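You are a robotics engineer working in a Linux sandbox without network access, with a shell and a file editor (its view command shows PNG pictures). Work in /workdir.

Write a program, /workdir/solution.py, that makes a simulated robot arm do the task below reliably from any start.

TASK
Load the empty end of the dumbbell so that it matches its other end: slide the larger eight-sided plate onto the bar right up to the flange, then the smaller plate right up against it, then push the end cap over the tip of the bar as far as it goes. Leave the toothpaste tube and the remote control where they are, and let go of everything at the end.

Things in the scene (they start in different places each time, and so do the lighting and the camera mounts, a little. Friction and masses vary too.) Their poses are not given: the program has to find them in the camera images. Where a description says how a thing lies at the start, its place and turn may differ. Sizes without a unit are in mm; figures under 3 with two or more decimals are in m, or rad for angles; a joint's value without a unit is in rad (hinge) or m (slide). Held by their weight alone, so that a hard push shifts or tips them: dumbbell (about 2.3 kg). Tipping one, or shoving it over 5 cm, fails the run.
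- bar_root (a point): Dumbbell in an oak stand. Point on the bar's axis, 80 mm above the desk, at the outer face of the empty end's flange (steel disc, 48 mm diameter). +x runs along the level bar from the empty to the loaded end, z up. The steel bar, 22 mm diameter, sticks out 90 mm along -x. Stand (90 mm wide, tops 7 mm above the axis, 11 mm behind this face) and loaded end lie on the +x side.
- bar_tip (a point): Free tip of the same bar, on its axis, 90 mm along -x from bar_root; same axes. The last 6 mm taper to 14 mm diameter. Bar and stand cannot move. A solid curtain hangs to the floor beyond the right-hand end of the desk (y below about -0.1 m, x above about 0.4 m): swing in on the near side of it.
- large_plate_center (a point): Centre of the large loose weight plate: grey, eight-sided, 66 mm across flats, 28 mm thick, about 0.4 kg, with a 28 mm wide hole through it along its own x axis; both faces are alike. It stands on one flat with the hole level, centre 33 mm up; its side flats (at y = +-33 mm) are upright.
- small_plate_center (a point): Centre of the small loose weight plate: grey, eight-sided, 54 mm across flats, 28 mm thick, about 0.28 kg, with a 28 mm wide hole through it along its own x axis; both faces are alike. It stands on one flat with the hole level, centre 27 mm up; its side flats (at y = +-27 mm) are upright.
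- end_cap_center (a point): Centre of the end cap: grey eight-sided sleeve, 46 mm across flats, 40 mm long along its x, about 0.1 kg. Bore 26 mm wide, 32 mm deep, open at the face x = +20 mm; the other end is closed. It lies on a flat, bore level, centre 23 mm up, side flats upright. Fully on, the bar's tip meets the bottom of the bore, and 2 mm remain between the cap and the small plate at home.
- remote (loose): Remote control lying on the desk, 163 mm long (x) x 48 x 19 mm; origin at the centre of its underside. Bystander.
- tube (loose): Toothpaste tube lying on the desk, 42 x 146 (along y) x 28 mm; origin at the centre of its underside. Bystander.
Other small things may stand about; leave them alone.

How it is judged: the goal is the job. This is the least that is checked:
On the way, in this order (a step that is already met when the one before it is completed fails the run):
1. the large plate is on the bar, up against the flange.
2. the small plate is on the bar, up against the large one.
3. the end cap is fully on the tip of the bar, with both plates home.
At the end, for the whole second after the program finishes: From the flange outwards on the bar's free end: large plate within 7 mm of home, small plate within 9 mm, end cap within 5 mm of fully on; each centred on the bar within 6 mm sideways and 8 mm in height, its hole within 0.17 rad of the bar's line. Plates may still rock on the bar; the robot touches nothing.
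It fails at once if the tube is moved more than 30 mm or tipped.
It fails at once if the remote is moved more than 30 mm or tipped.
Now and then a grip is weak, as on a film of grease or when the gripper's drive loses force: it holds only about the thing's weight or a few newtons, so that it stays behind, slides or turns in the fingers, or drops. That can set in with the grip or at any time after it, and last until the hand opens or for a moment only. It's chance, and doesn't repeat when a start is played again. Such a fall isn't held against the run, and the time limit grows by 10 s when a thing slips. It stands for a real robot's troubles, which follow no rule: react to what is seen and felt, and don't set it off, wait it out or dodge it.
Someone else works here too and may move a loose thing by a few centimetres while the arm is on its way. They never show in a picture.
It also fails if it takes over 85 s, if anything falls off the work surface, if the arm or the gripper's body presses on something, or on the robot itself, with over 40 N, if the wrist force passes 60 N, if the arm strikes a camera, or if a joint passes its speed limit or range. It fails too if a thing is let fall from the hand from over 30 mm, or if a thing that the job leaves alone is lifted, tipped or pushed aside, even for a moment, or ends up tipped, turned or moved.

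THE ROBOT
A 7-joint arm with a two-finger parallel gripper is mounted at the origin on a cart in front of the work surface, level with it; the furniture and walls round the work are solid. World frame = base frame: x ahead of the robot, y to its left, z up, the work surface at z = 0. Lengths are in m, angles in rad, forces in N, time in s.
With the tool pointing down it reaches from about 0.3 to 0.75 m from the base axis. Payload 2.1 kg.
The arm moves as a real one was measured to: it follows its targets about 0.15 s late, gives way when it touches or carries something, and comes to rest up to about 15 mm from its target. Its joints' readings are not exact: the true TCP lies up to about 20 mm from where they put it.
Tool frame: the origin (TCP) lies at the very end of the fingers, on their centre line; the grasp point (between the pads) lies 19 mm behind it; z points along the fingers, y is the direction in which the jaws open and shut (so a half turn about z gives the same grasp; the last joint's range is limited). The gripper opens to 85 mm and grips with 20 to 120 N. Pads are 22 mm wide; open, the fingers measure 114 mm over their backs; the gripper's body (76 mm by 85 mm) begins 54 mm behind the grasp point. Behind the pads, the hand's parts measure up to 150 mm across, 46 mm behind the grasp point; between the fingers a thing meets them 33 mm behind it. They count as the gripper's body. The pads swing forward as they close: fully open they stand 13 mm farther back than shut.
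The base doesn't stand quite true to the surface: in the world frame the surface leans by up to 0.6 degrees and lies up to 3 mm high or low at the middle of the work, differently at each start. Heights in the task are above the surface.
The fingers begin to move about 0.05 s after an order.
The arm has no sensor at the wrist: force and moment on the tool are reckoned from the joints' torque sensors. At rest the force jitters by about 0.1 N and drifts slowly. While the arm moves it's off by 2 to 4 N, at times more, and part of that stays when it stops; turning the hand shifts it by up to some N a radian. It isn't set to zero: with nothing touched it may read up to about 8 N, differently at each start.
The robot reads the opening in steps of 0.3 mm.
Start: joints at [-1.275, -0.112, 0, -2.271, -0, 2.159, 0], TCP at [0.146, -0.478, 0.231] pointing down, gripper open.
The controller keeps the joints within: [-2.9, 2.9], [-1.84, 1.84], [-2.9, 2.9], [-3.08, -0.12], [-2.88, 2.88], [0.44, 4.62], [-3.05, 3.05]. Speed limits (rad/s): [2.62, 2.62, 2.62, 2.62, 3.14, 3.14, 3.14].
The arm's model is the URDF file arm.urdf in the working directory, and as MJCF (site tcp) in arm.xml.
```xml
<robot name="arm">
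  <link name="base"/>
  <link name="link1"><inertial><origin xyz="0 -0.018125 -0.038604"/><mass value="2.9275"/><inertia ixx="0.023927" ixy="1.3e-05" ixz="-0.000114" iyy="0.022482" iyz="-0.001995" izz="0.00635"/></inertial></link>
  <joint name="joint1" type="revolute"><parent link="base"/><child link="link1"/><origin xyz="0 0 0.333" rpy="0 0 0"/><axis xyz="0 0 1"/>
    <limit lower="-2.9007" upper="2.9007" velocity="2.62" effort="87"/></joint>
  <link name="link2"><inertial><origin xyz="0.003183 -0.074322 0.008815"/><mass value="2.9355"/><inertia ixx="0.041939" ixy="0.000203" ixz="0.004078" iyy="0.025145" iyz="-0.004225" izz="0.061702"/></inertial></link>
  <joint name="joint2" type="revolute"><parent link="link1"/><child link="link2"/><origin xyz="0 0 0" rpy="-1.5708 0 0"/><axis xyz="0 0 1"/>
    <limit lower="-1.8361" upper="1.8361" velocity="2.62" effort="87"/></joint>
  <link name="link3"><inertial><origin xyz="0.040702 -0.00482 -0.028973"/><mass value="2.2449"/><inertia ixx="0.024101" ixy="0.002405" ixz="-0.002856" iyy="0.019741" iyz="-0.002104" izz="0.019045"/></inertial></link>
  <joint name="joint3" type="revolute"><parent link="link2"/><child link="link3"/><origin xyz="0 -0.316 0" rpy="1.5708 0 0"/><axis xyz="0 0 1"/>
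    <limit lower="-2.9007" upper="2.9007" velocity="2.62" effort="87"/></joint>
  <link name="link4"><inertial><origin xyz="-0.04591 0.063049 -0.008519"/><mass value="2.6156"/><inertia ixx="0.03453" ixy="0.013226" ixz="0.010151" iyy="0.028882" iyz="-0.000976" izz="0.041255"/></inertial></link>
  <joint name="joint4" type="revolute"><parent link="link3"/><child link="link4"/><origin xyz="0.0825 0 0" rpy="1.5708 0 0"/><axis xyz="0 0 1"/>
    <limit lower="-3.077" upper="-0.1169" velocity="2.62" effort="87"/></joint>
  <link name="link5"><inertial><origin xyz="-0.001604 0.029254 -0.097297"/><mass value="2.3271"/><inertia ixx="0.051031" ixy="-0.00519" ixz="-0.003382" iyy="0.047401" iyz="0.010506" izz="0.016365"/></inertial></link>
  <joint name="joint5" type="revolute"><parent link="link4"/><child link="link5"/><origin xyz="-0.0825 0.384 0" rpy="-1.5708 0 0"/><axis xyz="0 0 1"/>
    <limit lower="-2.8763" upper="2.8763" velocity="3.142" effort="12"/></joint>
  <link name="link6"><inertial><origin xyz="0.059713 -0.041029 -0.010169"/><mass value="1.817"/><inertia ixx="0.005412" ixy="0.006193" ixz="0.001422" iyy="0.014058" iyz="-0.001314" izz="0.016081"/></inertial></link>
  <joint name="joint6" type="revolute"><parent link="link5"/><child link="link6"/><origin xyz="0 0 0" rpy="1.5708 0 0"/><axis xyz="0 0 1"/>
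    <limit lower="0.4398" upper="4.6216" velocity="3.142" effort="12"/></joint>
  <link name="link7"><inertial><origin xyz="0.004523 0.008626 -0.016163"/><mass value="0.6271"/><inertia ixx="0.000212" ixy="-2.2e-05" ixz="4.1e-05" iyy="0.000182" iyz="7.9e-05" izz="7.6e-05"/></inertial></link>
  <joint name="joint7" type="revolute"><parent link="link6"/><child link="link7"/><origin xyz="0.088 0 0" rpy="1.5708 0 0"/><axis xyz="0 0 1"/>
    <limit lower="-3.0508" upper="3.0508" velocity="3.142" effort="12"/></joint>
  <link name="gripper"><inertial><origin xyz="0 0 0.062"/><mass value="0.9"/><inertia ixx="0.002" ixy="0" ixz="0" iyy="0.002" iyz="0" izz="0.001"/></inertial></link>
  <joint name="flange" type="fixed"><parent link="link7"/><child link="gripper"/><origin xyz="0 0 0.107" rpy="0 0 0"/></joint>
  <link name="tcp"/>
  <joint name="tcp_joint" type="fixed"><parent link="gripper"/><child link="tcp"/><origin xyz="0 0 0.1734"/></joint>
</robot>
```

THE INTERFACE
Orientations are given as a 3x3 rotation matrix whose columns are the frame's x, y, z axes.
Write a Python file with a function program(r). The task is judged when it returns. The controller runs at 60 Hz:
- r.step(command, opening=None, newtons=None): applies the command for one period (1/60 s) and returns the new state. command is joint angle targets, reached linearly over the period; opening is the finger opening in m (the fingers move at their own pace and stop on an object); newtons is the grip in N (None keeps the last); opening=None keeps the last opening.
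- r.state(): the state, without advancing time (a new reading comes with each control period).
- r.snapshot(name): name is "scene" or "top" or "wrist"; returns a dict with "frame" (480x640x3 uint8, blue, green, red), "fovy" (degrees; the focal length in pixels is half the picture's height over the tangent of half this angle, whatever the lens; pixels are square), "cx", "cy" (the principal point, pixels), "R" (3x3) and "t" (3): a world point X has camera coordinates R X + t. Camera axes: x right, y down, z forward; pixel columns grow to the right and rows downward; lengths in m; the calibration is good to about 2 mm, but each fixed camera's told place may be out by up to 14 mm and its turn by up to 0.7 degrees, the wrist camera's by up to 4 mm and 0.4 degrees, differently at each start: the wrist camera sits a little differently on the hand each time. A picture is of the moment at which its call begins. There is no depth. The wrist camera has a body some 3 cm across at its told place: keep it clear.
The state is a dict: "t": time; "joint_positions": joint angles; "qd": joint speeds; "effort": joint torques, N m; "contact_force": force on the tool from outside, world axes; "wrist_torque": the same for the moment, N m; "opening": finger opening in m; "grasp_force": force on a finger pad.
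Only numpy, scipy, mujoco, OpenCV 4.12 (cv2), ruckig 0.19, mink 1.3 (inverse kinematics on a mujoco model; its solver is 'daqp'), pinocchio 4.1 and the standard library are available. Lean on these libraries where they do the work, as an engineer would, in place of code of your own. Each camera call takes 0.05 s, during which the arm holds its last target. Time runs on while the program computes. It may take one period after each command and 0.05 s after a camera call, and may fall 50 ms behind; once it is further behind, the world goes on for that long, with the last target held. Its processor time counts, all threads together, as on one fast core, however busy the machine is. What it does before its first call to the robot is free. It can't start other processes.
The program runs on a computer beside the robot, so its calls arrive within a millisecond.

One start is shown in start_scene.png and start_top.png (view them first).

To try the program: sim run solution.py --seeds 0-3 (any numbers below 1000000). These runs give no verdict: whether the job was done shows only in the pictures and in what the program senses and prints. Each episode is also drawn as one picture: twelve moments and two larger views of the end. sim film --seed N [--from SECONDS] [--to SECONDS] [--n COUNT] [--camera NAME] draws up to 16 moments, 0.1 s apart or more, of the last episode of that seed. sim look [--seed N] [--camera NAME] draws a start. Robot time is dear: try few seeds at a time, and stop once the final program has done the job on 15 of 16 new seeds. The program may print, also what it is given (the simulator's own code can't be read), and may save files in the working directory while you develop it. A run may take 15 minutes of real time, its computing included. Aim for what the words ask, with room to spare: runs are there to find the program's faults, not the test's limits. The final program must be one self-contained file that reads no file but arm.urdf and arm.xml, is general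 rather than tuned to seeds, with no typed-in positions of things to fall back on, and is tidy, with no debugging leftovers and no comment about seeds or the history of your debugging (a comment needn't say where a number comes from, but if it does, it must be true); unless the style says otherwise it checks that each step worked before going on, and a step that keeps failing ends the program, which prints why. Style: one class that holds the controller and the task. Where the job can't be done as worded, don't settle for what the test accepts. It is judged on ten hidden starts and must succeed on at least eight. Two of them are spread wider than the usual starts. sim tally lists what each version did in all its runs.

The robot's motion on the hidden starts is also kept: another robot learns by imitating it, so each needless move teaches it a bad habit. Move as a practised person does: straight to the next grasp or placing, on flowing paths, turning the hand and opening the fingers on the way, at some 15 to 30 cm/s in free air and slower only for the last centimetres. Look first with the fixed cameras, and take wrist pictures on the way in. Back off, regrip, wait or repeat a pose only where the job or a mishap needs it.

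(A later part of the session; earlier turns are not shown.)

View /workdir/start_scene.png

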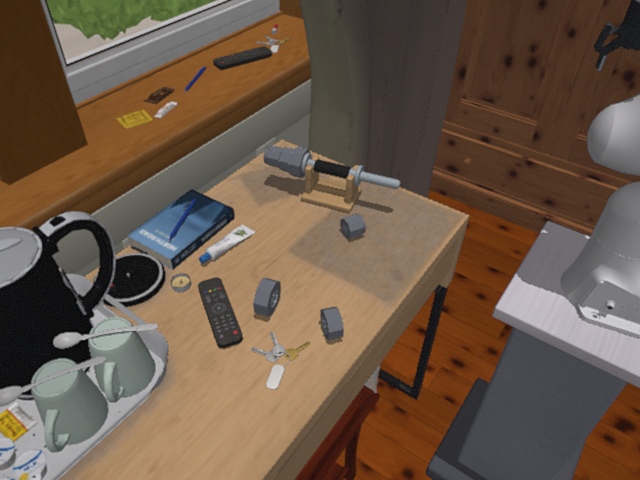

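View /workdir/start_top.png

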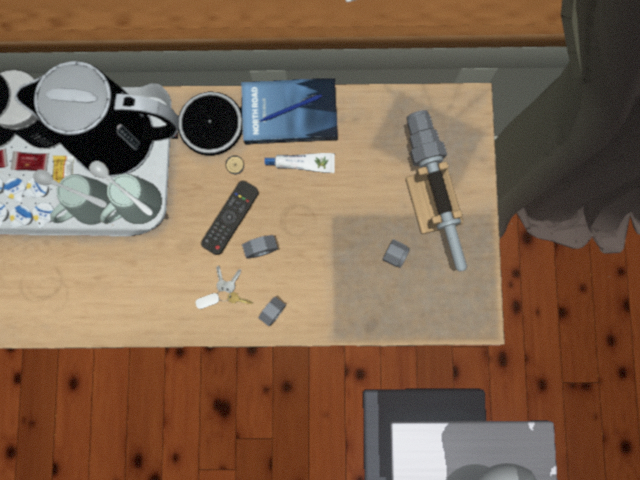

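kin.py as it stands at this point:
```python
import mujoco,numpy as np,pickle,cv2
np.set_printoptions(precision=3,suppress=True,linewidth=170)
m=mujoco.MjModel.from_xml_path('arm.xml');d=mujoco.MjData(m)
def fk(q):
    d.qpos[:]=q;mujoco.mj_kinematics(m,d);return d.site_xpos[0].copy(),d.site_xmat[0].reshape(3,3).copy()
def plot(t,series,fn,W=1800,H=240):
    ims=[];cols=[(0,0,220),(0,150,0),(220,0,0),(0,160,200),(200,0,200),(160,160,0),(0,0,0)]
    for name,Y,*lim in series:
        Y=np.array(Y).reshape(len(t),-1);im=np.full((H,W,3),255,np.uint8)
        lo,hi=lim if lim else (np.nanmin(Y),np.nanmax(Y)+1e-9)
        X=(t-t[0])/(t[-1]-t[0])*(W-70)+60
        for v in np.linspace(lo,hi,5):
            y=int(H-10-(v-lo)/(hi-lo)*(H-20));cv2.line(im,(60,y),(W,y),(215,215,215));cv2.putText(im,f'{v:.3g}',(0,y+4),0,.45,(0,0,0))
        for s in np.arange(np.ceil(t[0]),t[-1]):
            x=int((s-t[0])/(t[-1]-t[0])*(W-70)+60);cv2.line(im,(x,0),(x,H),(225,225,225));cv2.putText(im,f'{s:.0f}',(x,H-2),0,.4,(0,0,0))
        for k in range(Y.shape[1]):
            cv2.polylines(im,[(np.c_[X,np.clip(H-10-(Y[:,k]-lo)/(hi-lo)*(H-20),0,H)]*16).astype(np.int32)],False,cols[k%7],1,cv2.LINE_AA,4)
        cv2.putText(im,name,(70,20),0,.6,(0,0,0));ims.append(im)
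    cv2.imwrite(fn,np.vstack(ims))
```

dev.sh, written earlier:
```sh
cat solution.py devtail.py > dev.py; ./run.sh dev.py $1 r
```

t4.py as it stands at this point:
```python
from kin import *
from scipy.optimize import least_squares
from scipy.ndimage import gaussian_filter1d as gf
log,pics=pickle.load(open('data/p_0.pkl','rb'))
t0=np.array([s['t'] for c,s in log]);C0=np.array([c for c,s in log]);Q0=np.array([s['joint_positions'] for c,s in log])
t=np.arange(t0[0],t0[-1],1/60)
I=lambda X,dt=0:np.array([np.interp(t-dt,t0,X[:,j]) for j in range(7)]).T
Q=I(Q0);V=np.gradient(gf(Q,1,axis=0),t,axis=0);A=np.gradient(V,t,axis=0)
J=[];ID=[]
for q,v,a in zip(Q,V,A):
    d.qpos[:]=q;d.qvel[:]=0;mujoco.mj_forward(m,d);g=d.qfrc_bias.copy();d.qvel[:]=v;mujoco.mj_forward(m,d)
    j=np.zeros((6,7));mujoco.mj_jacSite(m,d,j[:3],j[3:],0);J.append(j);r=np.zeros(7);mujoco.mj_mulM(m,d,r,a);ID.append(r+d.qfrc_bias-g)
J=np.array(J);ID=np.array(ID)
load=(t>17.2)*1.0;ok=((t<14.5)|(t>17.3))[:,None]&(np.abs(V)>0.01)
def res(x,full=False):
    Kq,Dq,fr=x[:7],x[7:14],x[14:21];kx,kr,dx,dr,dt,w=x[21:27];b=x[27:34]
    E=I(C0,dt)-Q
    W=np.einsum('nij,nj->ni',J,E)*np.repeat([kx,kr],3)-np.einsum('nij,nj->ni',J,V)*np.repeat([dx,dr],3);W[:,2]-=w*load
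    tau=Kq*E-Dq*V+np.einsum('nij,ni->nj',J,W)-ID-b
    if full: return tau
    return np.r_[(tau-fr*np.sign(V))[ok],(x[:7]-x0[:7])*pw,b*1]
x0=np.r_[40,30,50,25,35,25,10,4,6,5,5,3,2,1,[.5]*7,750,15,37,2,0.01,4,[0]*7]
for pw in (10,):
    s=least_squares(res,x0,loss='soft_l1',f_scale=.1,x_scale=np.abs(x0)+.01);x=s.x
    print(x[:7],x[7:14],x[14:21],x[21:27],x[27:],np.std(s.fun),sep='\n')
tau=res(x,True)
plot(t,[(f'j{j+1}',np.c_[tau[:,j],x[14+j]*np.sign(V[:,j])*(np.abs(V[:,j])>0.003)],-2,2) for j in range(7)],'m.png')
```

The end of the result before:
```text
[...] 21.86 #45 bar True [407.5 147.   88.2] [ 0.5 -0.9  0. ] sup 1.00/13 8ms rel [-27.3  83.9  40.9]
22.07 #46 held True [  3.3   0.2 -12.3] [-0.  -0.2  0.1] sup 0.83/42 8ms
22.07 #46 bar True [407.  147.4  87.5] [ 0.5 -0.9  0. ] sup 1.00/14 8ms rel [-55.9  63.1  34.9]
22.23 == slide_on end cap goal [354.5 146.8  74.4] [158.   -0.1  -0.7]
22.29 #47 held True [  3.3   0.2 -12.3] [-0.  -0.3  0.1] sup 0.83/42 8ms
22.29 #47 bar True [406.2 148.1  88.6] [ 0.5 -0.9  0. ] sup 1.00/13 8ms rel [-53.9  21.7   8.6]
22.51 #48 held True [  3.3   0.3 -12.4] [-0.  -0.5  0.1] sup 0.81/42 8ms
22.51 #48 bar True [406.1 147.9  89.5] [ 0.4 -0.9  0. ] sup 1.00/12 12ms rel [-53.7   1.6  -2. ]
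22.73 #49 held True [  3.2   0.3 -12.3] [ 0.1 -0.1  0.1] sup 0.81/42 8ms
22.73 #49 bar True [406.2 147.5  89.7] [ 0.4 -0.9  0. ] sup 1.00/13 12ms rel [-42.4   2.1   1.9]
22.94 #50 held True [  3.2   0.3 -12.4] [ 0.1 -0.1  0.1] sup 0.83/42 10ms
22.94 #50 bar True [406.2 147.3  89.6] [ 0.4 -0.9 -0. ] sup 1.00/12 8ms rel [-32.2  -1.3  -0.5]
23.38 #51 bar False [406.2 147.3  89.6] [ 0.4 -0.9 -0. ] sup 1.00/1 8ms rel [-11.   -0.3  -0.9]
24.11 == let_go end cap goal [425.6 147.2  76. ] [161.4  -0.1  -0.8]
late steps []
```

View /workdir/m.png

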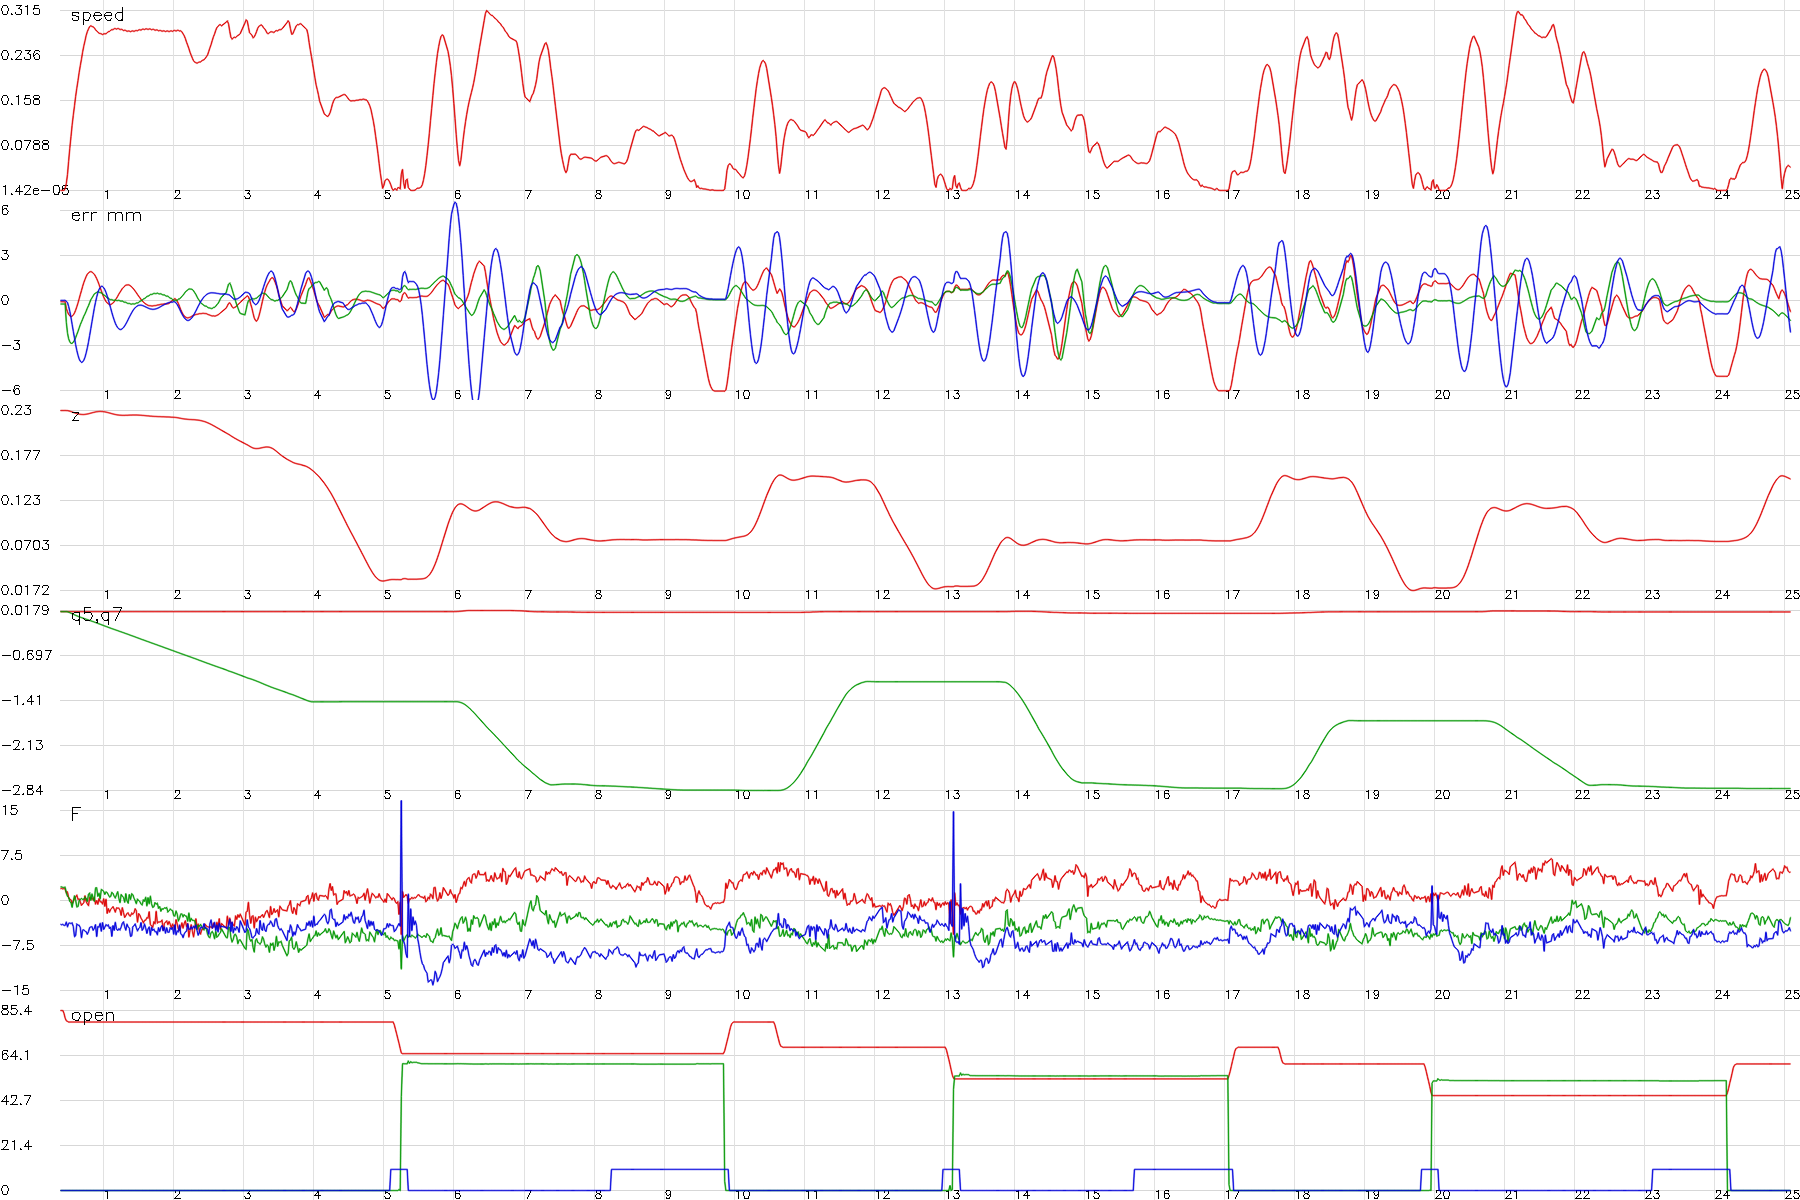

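```bash
cd /workdir; python show.py 0 i "[4,8,16,18,19,20,34,36,41,50,51,52]"
```

View /workdir/m2.png

View /workdir/pics/film_30_0.png

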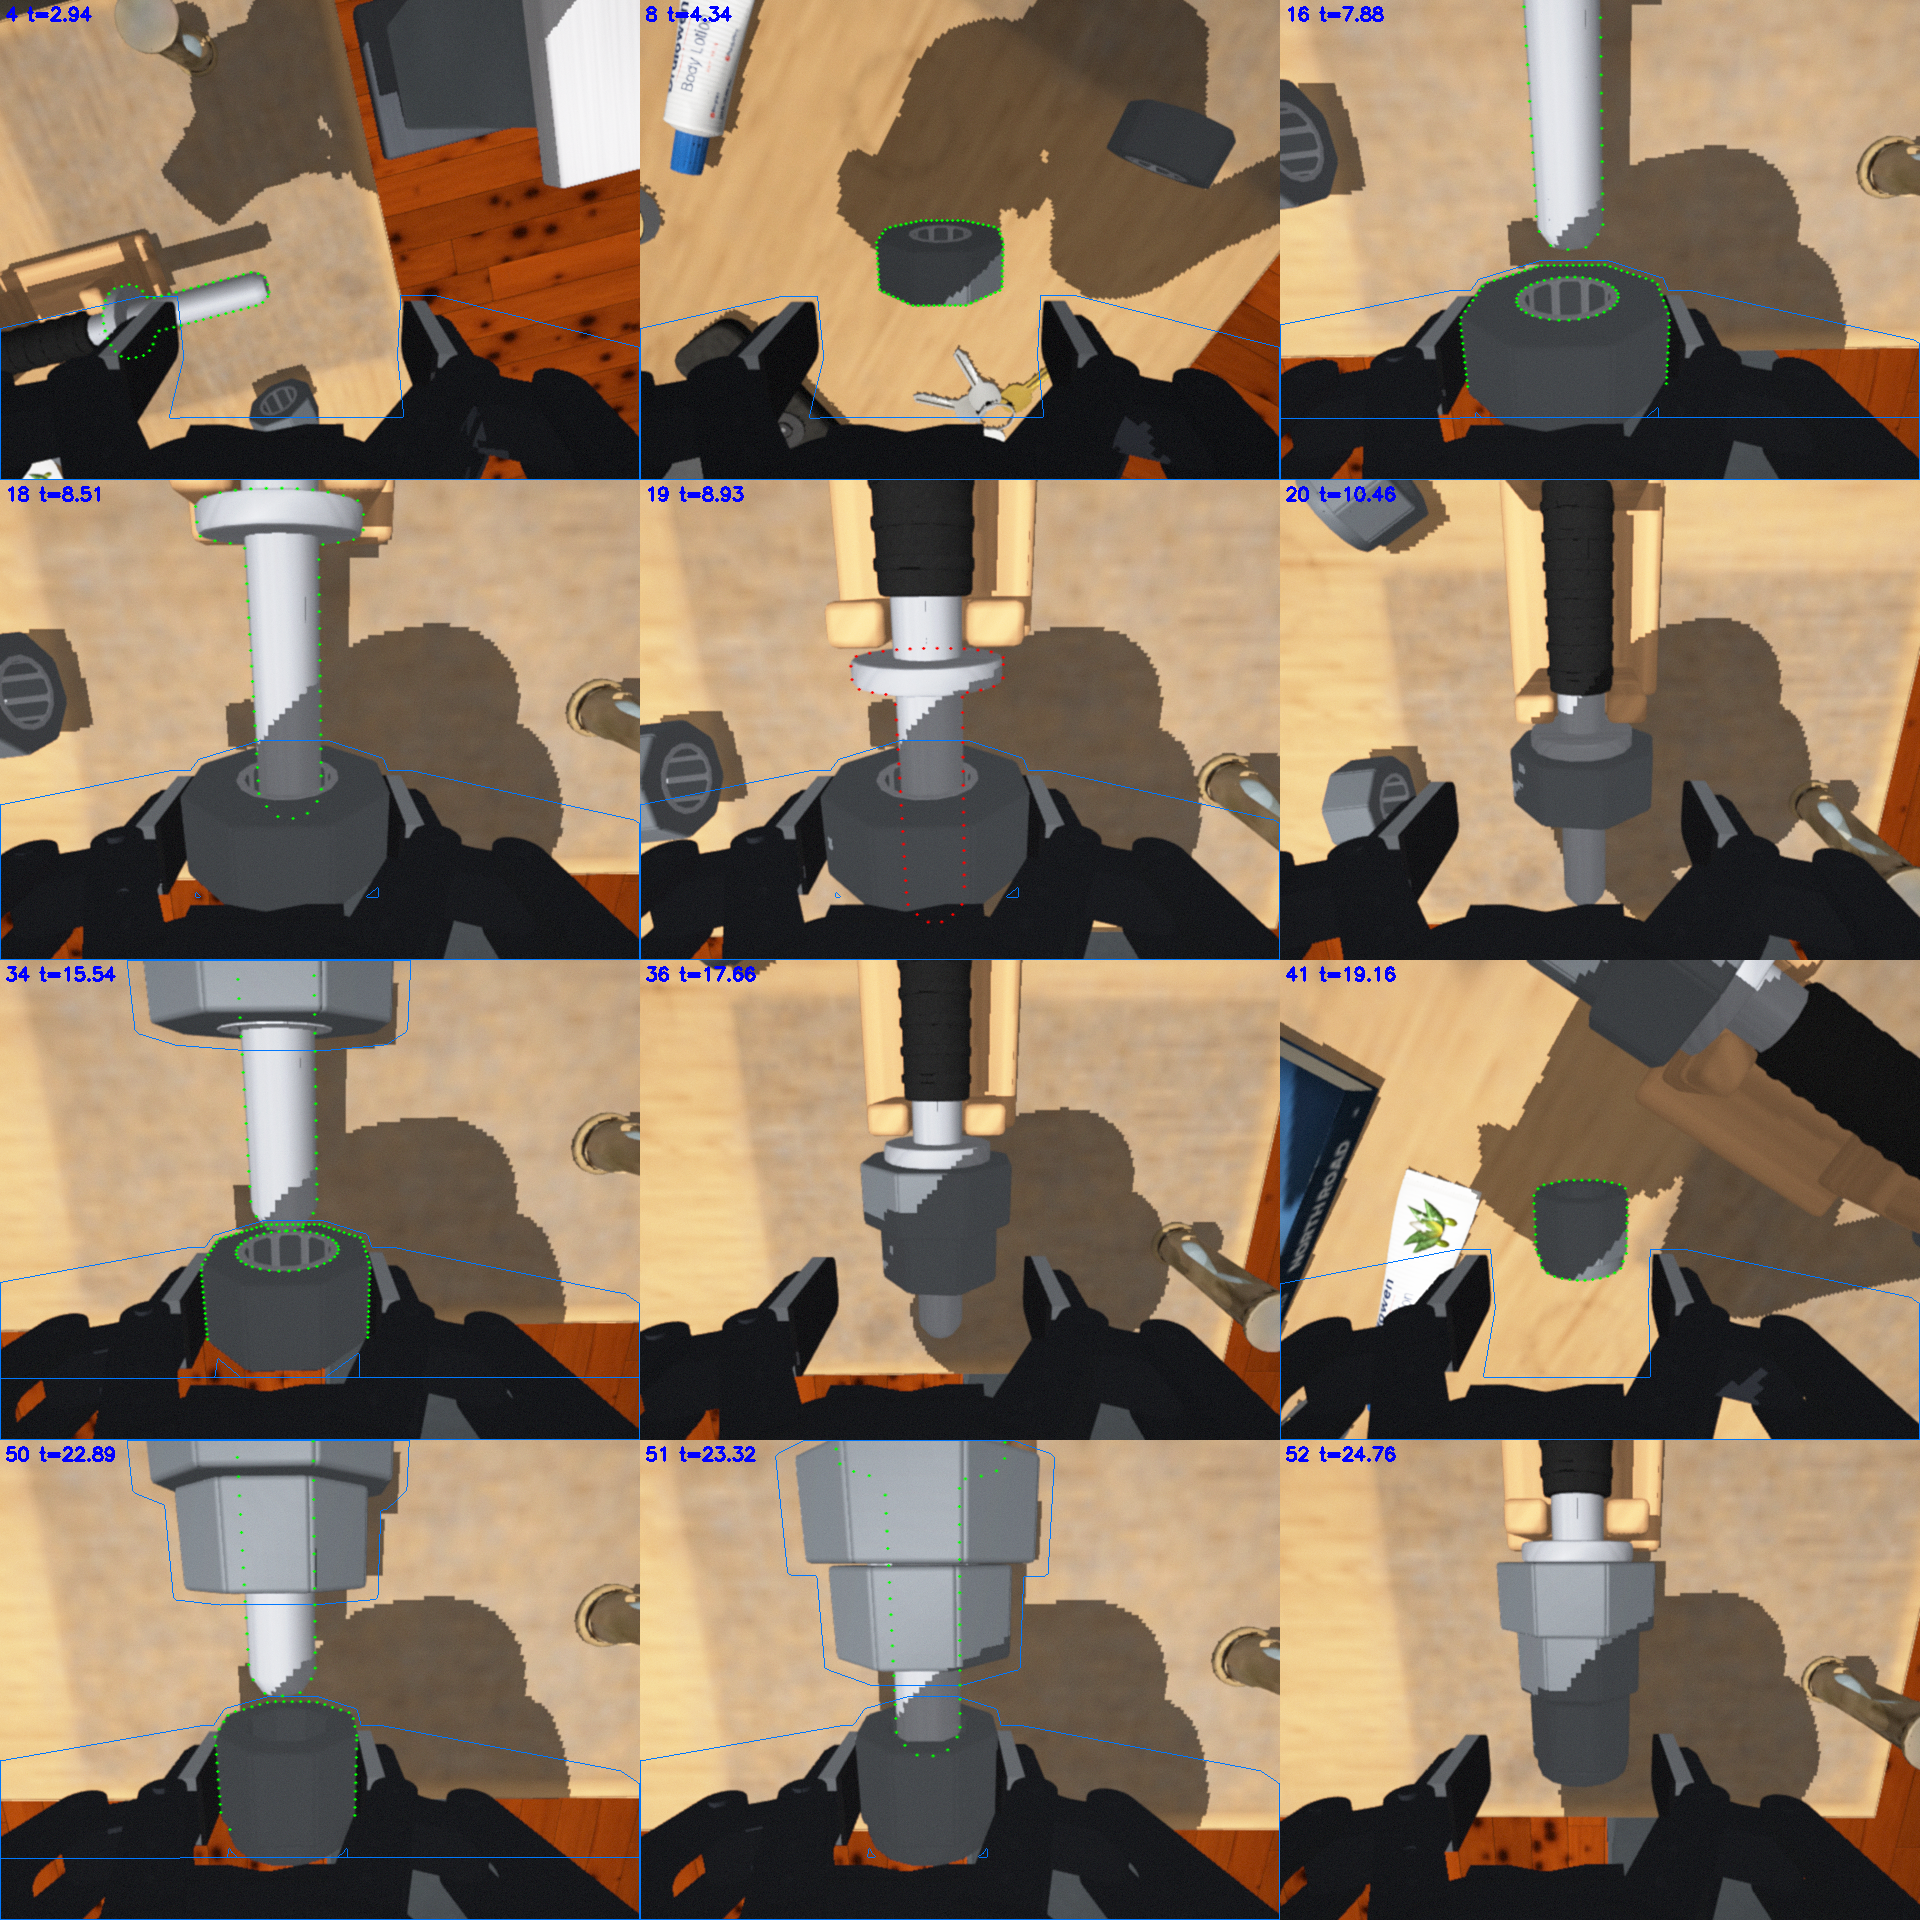

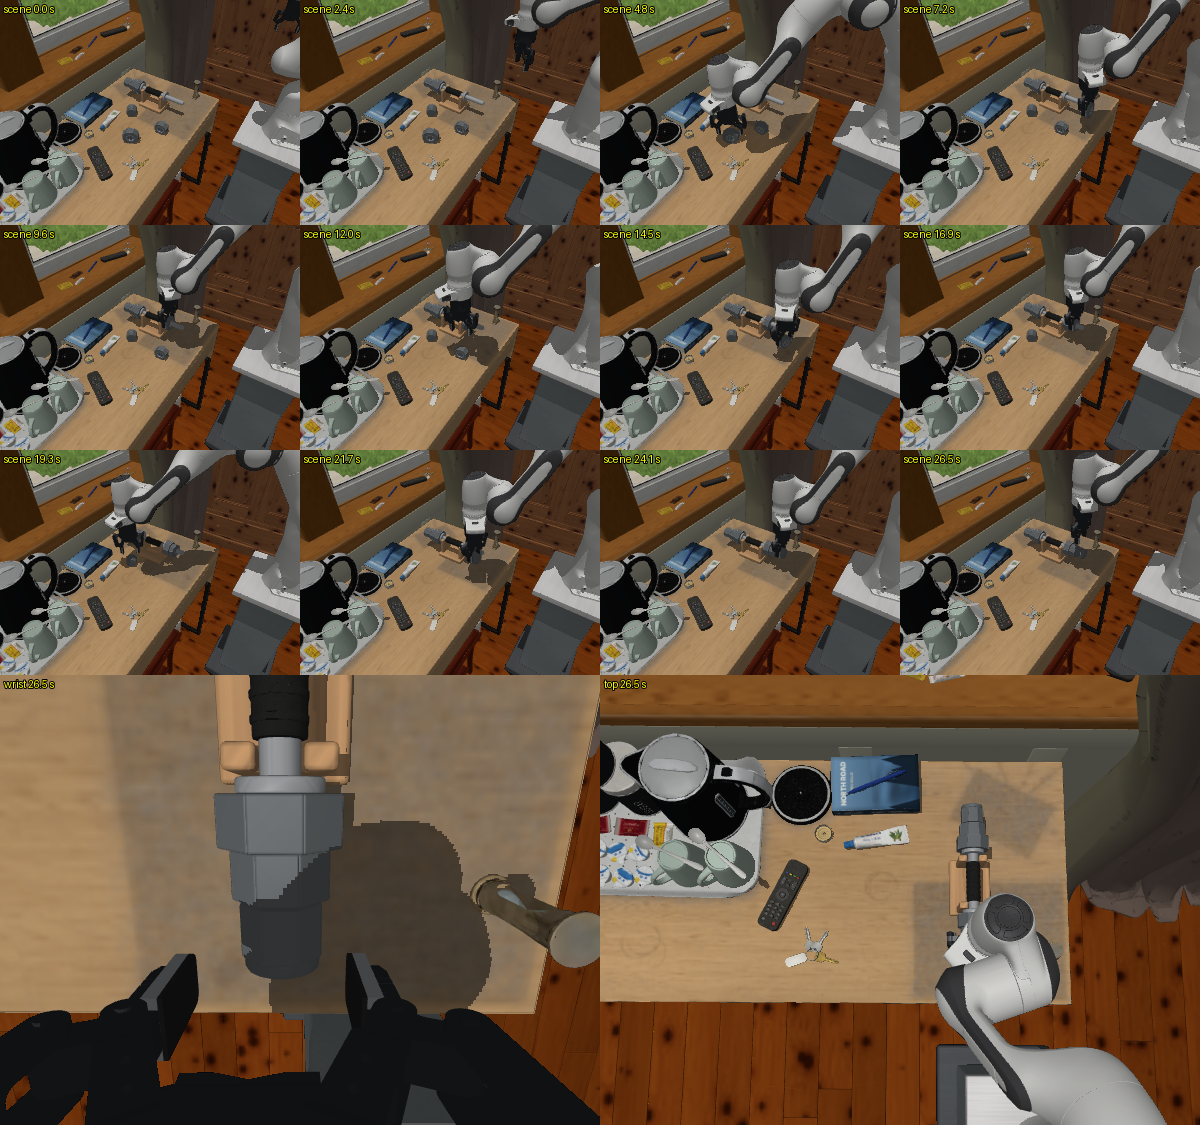

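```bash
cd /workdir; bash dev.sh 1-6 | grep -v drawn
```

```bash
cd /workdir; cat > t12.py <<'E'
from kin import *
from scipy.optimize import least_squares
from scipy.ndimage import gaussian_filter1d as gf
from scipy.signal import lfilter
import sys
for seed in sys.argv[1:]:
    log,pics,ev=pickle.load(open(f'data/r_{seed}.pkl','rb'))
    t0=np.array([l[1]['t'] for l in log]);C0=np.array([l[0] for l in log]);Q0=np.array([l[1]['joint_positions'] for l in log]);Y=np.array([l[3] for l in log])*1.;O=np.array([l[1]['opening']*(l[1]['grasp_force']>5) for l in log])
    from scipy.interpolate import CubicSpline
    t=np.arange(t0[0],t0[-1],1/60);tf=np.arange(t0[0],t0[-1],1/600)
    tc=np.c_[t0-1/60+1e-4,t0].ravel();Cc=np.stack([np.vstack([C0[:1],C0[:-1]]),C0],1).reshape(-1,7)
    Cf=np.array([np.interp(tf,tc,Cc[:,j]) for j in range(7)]).T
    sp=CubicSpline(t0,Q0);Q=sp(t);V=sp(t,1);A=sp(t,2)
    J=[];ID=[];JT=[];CO=[]
    for q,v,a in zip(Q,V,A):
        d.qpos[:]=q;d.qvel[:]=0;mujoco.mj_forward(m,d);g=d.qfrc_bias.copy();d.qvel[:]=v;mujoco.mj_forward(m,d)
        j=np.zeros((6,7));mujoco.mj_jacBody(m,d,j[:3],j[3:],8);J.append(j);r=np.zeros(7);mujoco.mj_mulM(m,d,r,a);ID.append(r);CO.append(d.qfrc_bias-g)
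        j=np.zeros((3,7));mujoco.mj_jacSite(m,d,j,None,0);JT.append(j)
    J=np.array(J);ID=np.array(ID);JT=np.array(JT);CO=np.array(CO)
    o=np.interp(t,t0,O);load=np.select([o>.06,o>.05,o>.04],[3.9,2.7,1],0)
    from scipy.ndimage import minimum_filter1d as mf
    ok=(gf(np.interp(t,t0,Y),8)<.02)[:,None]&(mf(np.abs(V),7,axis=0)>0.02)
    def res(x):
        Dq,fr=x[:7],x[7:14];dx,dr,dt,tau_,w,ms,pl=x[14:21];b=x[21:28]
        a=np.exp(-1/600/tau_);F=lfilter([1-a],[1,-a],Cf-Cf[0],axis=0)+Cf[0]
        E=np.array([np.interp(t-dt,tf,F[:,j]) for j in range(7)]).T-Q
        W=np.einsum('nij,nj->ni',J,E)*np.repeat([750,15],3)-np.einsum('nij,nj->ni',J,V)*np.repeat([dx,dr],3);W[:,2]-=pl
        tau=np.array([40,30,50,25,35,25,10])*E-Dq*V+np.einsum('nij,ni->nj',J,W)-ID*ms-CO-b-JT[:,2]*load[:,None]*w
        return np.r_[gf(tau-fr*np.sign(V),1,axis=0)[ok],b*2,(x[:7]-x0[:7])*.3]
    x0=np.r_[4,6,5,5,3,2,1,[.8]*7,37,2,.04,.03,1,1,2,[0]*7]
    s=least_squares(res,x0,x_scale=np.abs(x0)+.01,loss='soft_l1',f_scale=.2);x=s.x
    print(seed,'D',x[:7],'fr',x[7:14],'\n dx,dr,dt,tau,w,ms,pl',x[14:21],'b',x[21:],np.std(s.fun))
E
python t12.py 0 1 2 3
```

```text
seed 1: ran (26.98 s, 0.23 s of it while the program computed)
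  peaks (forces smoothed over 0.04 s; joint_speed as a share of its limit): {'wrist_N': 10.82, 'joint_speed': 0.68}
  printed:
    DONE 25.6
seed 2: ran (18.04 s, 0.16 s of it while the program computed)
  peaks (forces smoothed over 0.04 s; joint_speed as a share of its limit): {'wrist_N': 10.16, 'joint_speed': 0.5}; upsets: ['large_plate was moved 19 mm at 3.5 s']
  printed:
    16.7 s: the small plate stuck 3 mm short of home
    Stopped no recovery
seed 3: ran (27.23 s, 0.28 s of it while the program computed)
  peaks (forces smoothed over 0.04 s; joint_speed as a share of its limit): {'wrist_N': 9.32, 'joint_speed': 0.7}; upsets: ['large_plate was moved 25 mm at 3.2 s']
  printed:
    DONE 25.9
seed 4: ran (26.33 s, 0.22 s of it while the program computed)
  peaks (forces smoothed over 0.04 s; joint_speed as a share of its limit): {'wrist_N': 12.64, 'joint_speed': 0.54}
  printed:
    DONE 25.0
seed 5: ran (11.32 s, 0.22 s of it while the program computed)
  peaks (forces smoothed over 0.04 s; joint_speed as a share of its limit): {'wrist_N': 11.64, 'joint_speed': 0.66}
  printed:
    10.0 s: the large plate stuck 3 mm short of home
    Stopped no recovery
seed 6: ran (29.25 s, 0.25 s of it while the program computed)
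  peaks (forces smoothed over 0.04 s; joint_speed as a share of its limit): {'wrist_N': 12.03, 'joint_speed': 0.71}
  printed:
    DONE 27.9
6 run
```

```text
0 D [4.644 6.998 5.    5.108 2.877 1.588 0.919] fr [  0.786   1.012 431.89    0.938   0.77    0.997   0.49 ] 
 dx,dr,dt,tau,w,ms,pl [35.464  1.957  0.058  0.016  1.189  1.043  2.665] b [-0.36  -0.234  0.    -0.207 -0.01  -0.023  0.052] 0.149371169385793
1 D [4.556 6.704 5.    4.966 2.4   1.32  1.032] fr [  0.754   1.204 345.773   0.937   0.871   0.994   0.471] 
 dx,dr,dt,tau,w,ms,pl [35.313  1.86   0.056  0.018  0.913  1.026  2.249] b [-0.321 -0.521 -0.    -0.     0.194 -0.045  0.042] 0.17261415774820926
2 D [4.771 6.563 5.    5.31  2.729 1.897 0.91 ] fr [   0.829    1.215 -404.013    0.976    0.832    0.919    0.492] 
 dx,dr,dt,tau,w,ms,pl [34.757  1.998  0.054  0.019  1.383  1.069  3.068] b [-0.33   0.121 -0.    -0.489  0.034 -0.064  0.067] 0.15726805143609582
3 D [4.714 7.05  5.    5.028 3.045 1.46  1.002] fr [   0.797    1.051 1097.328    1.011    0.867    1.008    0.501] 
 dx,dr,dt,tau,w,ms,pl [35.149  1.882  0.057  0.017  1.292  1.038  1.777] b [-0.367 -0.627 -0.     0.07   0.162 -0.023  0.029] 0.17684335951587307
/workdir/t12.py:27: RuntimeWarning: overflow encountered in multiply
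  W=np.einsum('nij,nj->ni',J,E)*np.repeat([750,15],3)-np.einsum('nij,nj->ni',J,V)*np.repeat([dx,dr],3);W[:,2]-=pl
```

```bash
cd /workdir; python show.py 2 e | tail -42;  python show.py 5 ep 6 10| tail -22; python show.py 5 i "[-5,-4,-3,-2,-1]"
```

View /workdir/m.png

View /workdir/m2.png

```text
5.88 #11 held True [  1.7   0.4 -14.1] [-0.  -0.9 -0.1] sup 0.88/99 7ms
6.39 #12 held True [  1.8   0.4 -14. ] [-0.1 -0.9 -0.3] sup 0.87/99 7ms
6.81 #13 held True [  1.8   0.4 -14. ] [-0.1 -1.  -0.4] sup 0.88/99 5ms
6.81 #13 bar True [535.5  50.9  86.7] [ 1.6 -0.   0. ] sup 0.96/25 8ms rel [-17.5 123.7  14.5]
7.03 #14 held True [  1.8   0.4 -14.1] [-0.1 -1.  -0.5] sup 0.88/99 4ms
7.03 #14 bar True [534.9  52.3  86.8] [ 1.4  0.  -0. ] sup 1.00/34 8ms rel [-27.   75.9  15.4]
7.24 #15 held True [  1.8   0.4 -14.1] [-0.1 -1.2 -0.6] sup 0.89/99 5ms
7.24 #15 bar True [533.9  52.1  85.6] [1.4 0.  0. ] sup 0.93/27 8ms rel [-49.2  41.4  11.5]
7.26 == slide_on large plate goal [485.5  48.8  71.6] [175.5   7.2   1.2]
7.46 #16 held True [  1.8   0.4 -14.1] [-0.1 -1.2 -0.6] sup 0.89/99 6ms
7.46 #16 bar True [533.7  53.3  85.4] [ 1.6 -0.1  0. ] sup 0.96/24 8ms rel [-49.4   1.7   1.8]
7.67 #17 held True [  1.8   0.4 -14.1] [-0.1 -1.2 -0.6] sup 0.88/99 7ms
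7.67 #17 bar True [533.8  53.4  85.8] [ 1.9 -0.2  0. ] sup 1.00/27 4ms rel [-40.    2.1   0.2]
7.89 #18 held True [  1.8   0.4 -14.1] [-0.1 -1.2 -0.6] sup 0.85/99 8ms
7.89 #18 bar True [534.1  52.9  86.1] [ 2.  -0.3  0. ] sup 1.00/31 8ms rel [-31.    1.6   0.4]
8.39 #19 bar True [535.2  52.5  86.5] [ 2.1 -0.3  0. ] sup 0.95/38 8ms rel [-5.6  0.4 -0.3]
8.81 #20 bar True [534.6  51.7  86.9] [ 2.  -0.4  0. ] sup 0.61/31 5ms rel [35.1  1.3 -0.2]
9.57 == let_go large plate goal [616.3  52.4  72.1] [177.    7.2   0.7]
10.29 == fetch small plate goal [616.9  61.8 146.5] [177.    7.2   0.7]
10.88 #22 part False [649.2 285.   31.1] [166.4   0.   -0. ] sup 0.69/70 9ms
11.14 #23 part True [629.4 291.2  25.9] [167.4   0.    0. ] sup 0.85/54 9ms
11.41 #24 part True [629.8 288.2  32.7] [167.4   0.    0. ] sup 1.00/70 3ms
11.68 #25 part True [629.9 288.4  33.8] [167.4   0.    0. ] sup 0.97/70 3ms
11.94 #26 part True [628.5 289.6  34.2] [167.7   0.    0. ] sup 0.99/70 5ms
12.71 == carry small plate goal [627.1 289.9  20.2] [142.9  -0.    0. ]
13.28 #27 held True [  1.6   0.2 -12.6] [ 0.  -2.7  0.1] sup 0.86/102 8ms
13.79 #28 held True [  1.6   0.3 -12.5] [ 0.  -2.9  0.2] sup 0.86/102 5ms
14.12 #29 held True [  1.6   0.2 -12.6] [ 0.  -2.8  0.2] sup 0.89/102 10ms
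14.12 #29 bar True [533.6  50.7  85.5] [ 2.  -0.5 -0. ] sup 0.94/16 12ms rel [-24.7 108.1   0.1]
14.34 #30 held True [  1.6   0.3 -12.7] [ 0.  -2.9  0.3] sup 0.88/102 8ms
14.34 #30 bar True [533.9  51.5  85.4] [ 1.8 -0.6  0. ] sup 0.95/22 4ms rel [-47.6  72.4  -0.3]
14.56 #31 held True [  1.5   0.2 -12.7] [ 0.  -2.8  0.4] sup 0.86/102 9ms
14.56 #31 bar True [533.9  51.8  85.2] [ 1.7 -0.6  0. ] sup 1.00/21 12ms rel [-50.9  30.1   0.3]
14.57 == slide_on small plate goal [485.   48.8  72. ] [176.    5.7   2.3]
14.78 #32 held True [  1.6   0.2 -12.7] [ 0.1 -2.8  0.4] sup 0.89/102 6ms
14.78 #32 bar True [533.8  52.9  85.9] [ 1.9 -0.6  0. ] sup 1.00/21 8ms rel [-50.3  -1.1  -0.9]
14.99 #33 held True [  1.5   0.3 -12.8] [ 0.  -2.8  0.5] sup 0.87/102 7ms
14.99 #33 bar True [534.1  52.7  86. ] [ 2.  -0.6  0. ] sup 1.00/23 8ms rel [-41.3   2.9   0.4]
15.21 #34 held True [  1.5   0.2 -12.8] [ 0.  -2.8  0.5] sup 0.87/102 4ms
15.21 #34 bar True [534.1  52.3  86. ] [ 2.1 -0.6 -0. ] sup 1.00/24 8ms rel [-29.8  -1.    0.7]
15.71 #35 bar True [534.8  51.8  86.4] [ 2.1 -0.7  0. ] sup 1.00/16 7ms rel [-5.3  1.1  0.1]
16.74 == recover small plate goal [587.9  52.3  72.8] [177.    5.5   2.2]
5.78 #12 held True [ -1.7   0.2 -15.1] [0.2 1.2 0. ] sup 0.88/99 9ms
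6.30 #13 held True [ -1.7   0.2 -15.2] [0.3 1.3 0.1] sup 0.92/99 6ms
6.82 #14 held True [ -1.6   0.1 -15.2] [0.2 1.1 0.1] sup 0.83/99 8ms
7.05 #15 held True [ -1.6   0.1 -15.2] [0.2 1.1 0.2] sup 0.86/99 8ms
7.05 #15 bar False [433.7 142.4  87.5] [ 5.6 -0.1  0. ] sup 1.00/9 12ms rel [-34.6 108.9  -0. ]
7.27 #16 held True [ -1.6   0.2 -15.2] [0.3 1.1 0.1] sup 0.86/100 9ms
7.27 #16 bar True [431.7 143.3  84.6] [ 5.8 -0.2 -0. ] sup 1.00/17 12ms rel [-45.9  75.5   2. ]
7.48 #17 held True [ -1.6   0.2 -15.2] [0.4 1.1 0.1] sup 0.86/100 9ms
7.48 #17 bar True [431.5 143.2  83.8] [ 6.  -0.2 -0. ] sup 1.00/21 12ms rel [-48.5  39.6   2.5]
7.58 == slide_on large plate goal [380.6 137.6  68.3] [166.5   0.2  -1.3]
7.70 #18 held True [ -1.6   0.2 -15.2] [0.4 1.1 0. ] sup 0.89/100 7ms
7.70 #18 bar True [431.3 143.5  85. ] [ 6.1 -0.3  0. ] sup 1.00/20 4ms rel [-51.1  18.8  -2. ]
7.92 #19 held True [ -1.6   0.2 -15.2] [ 0.5  1.1 -0. ] sup 0.91/100 7ms
7.92 #19 bar True [431.2 143.2  84.8] [ 6.3 -0.4  0. ] sup 0.90/21 4ms rel [-45.   -3.   -0.6]
8.13 #20 held True [ -1.6   0.2 -15.2] [ 0.4  1.2 -0.1] sup 0.91/100 5ms
8.13 #20 bar True [431.4 142.7  85.5] [ 6.5 -0.5  0. ] sup 1.00/27 8ms rel [-33.5   3.6   1. ]
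8.35 #21 held True [ -1.5   0.2 -15.2] [ 0.5  1.1 -0.1] sup 0.86/100 10ms
8.35 #21 bar True [431.5 142.4  85.3] [ 6.6 -0.5  0. ] sup 0.96/28 8ms rel [-23.7  -0.3  -0.6]
8.77 #22 bar True [433.2 142.   85.7] [ 6.6 -0.5  0. ] sup 0.94/34 7ms rel [-3.6  1.5  0.2]
9.18 #23 bar False [433.2 142.   85.7] [ 6.6 -0.5  0. ] sup 0.50/30 8ms rel [39.5  0.3  0.3]
10.02 == recover large plate goal [511.6 150.7  69.8] [170.6   0.4  -1.7]
late steps []
```

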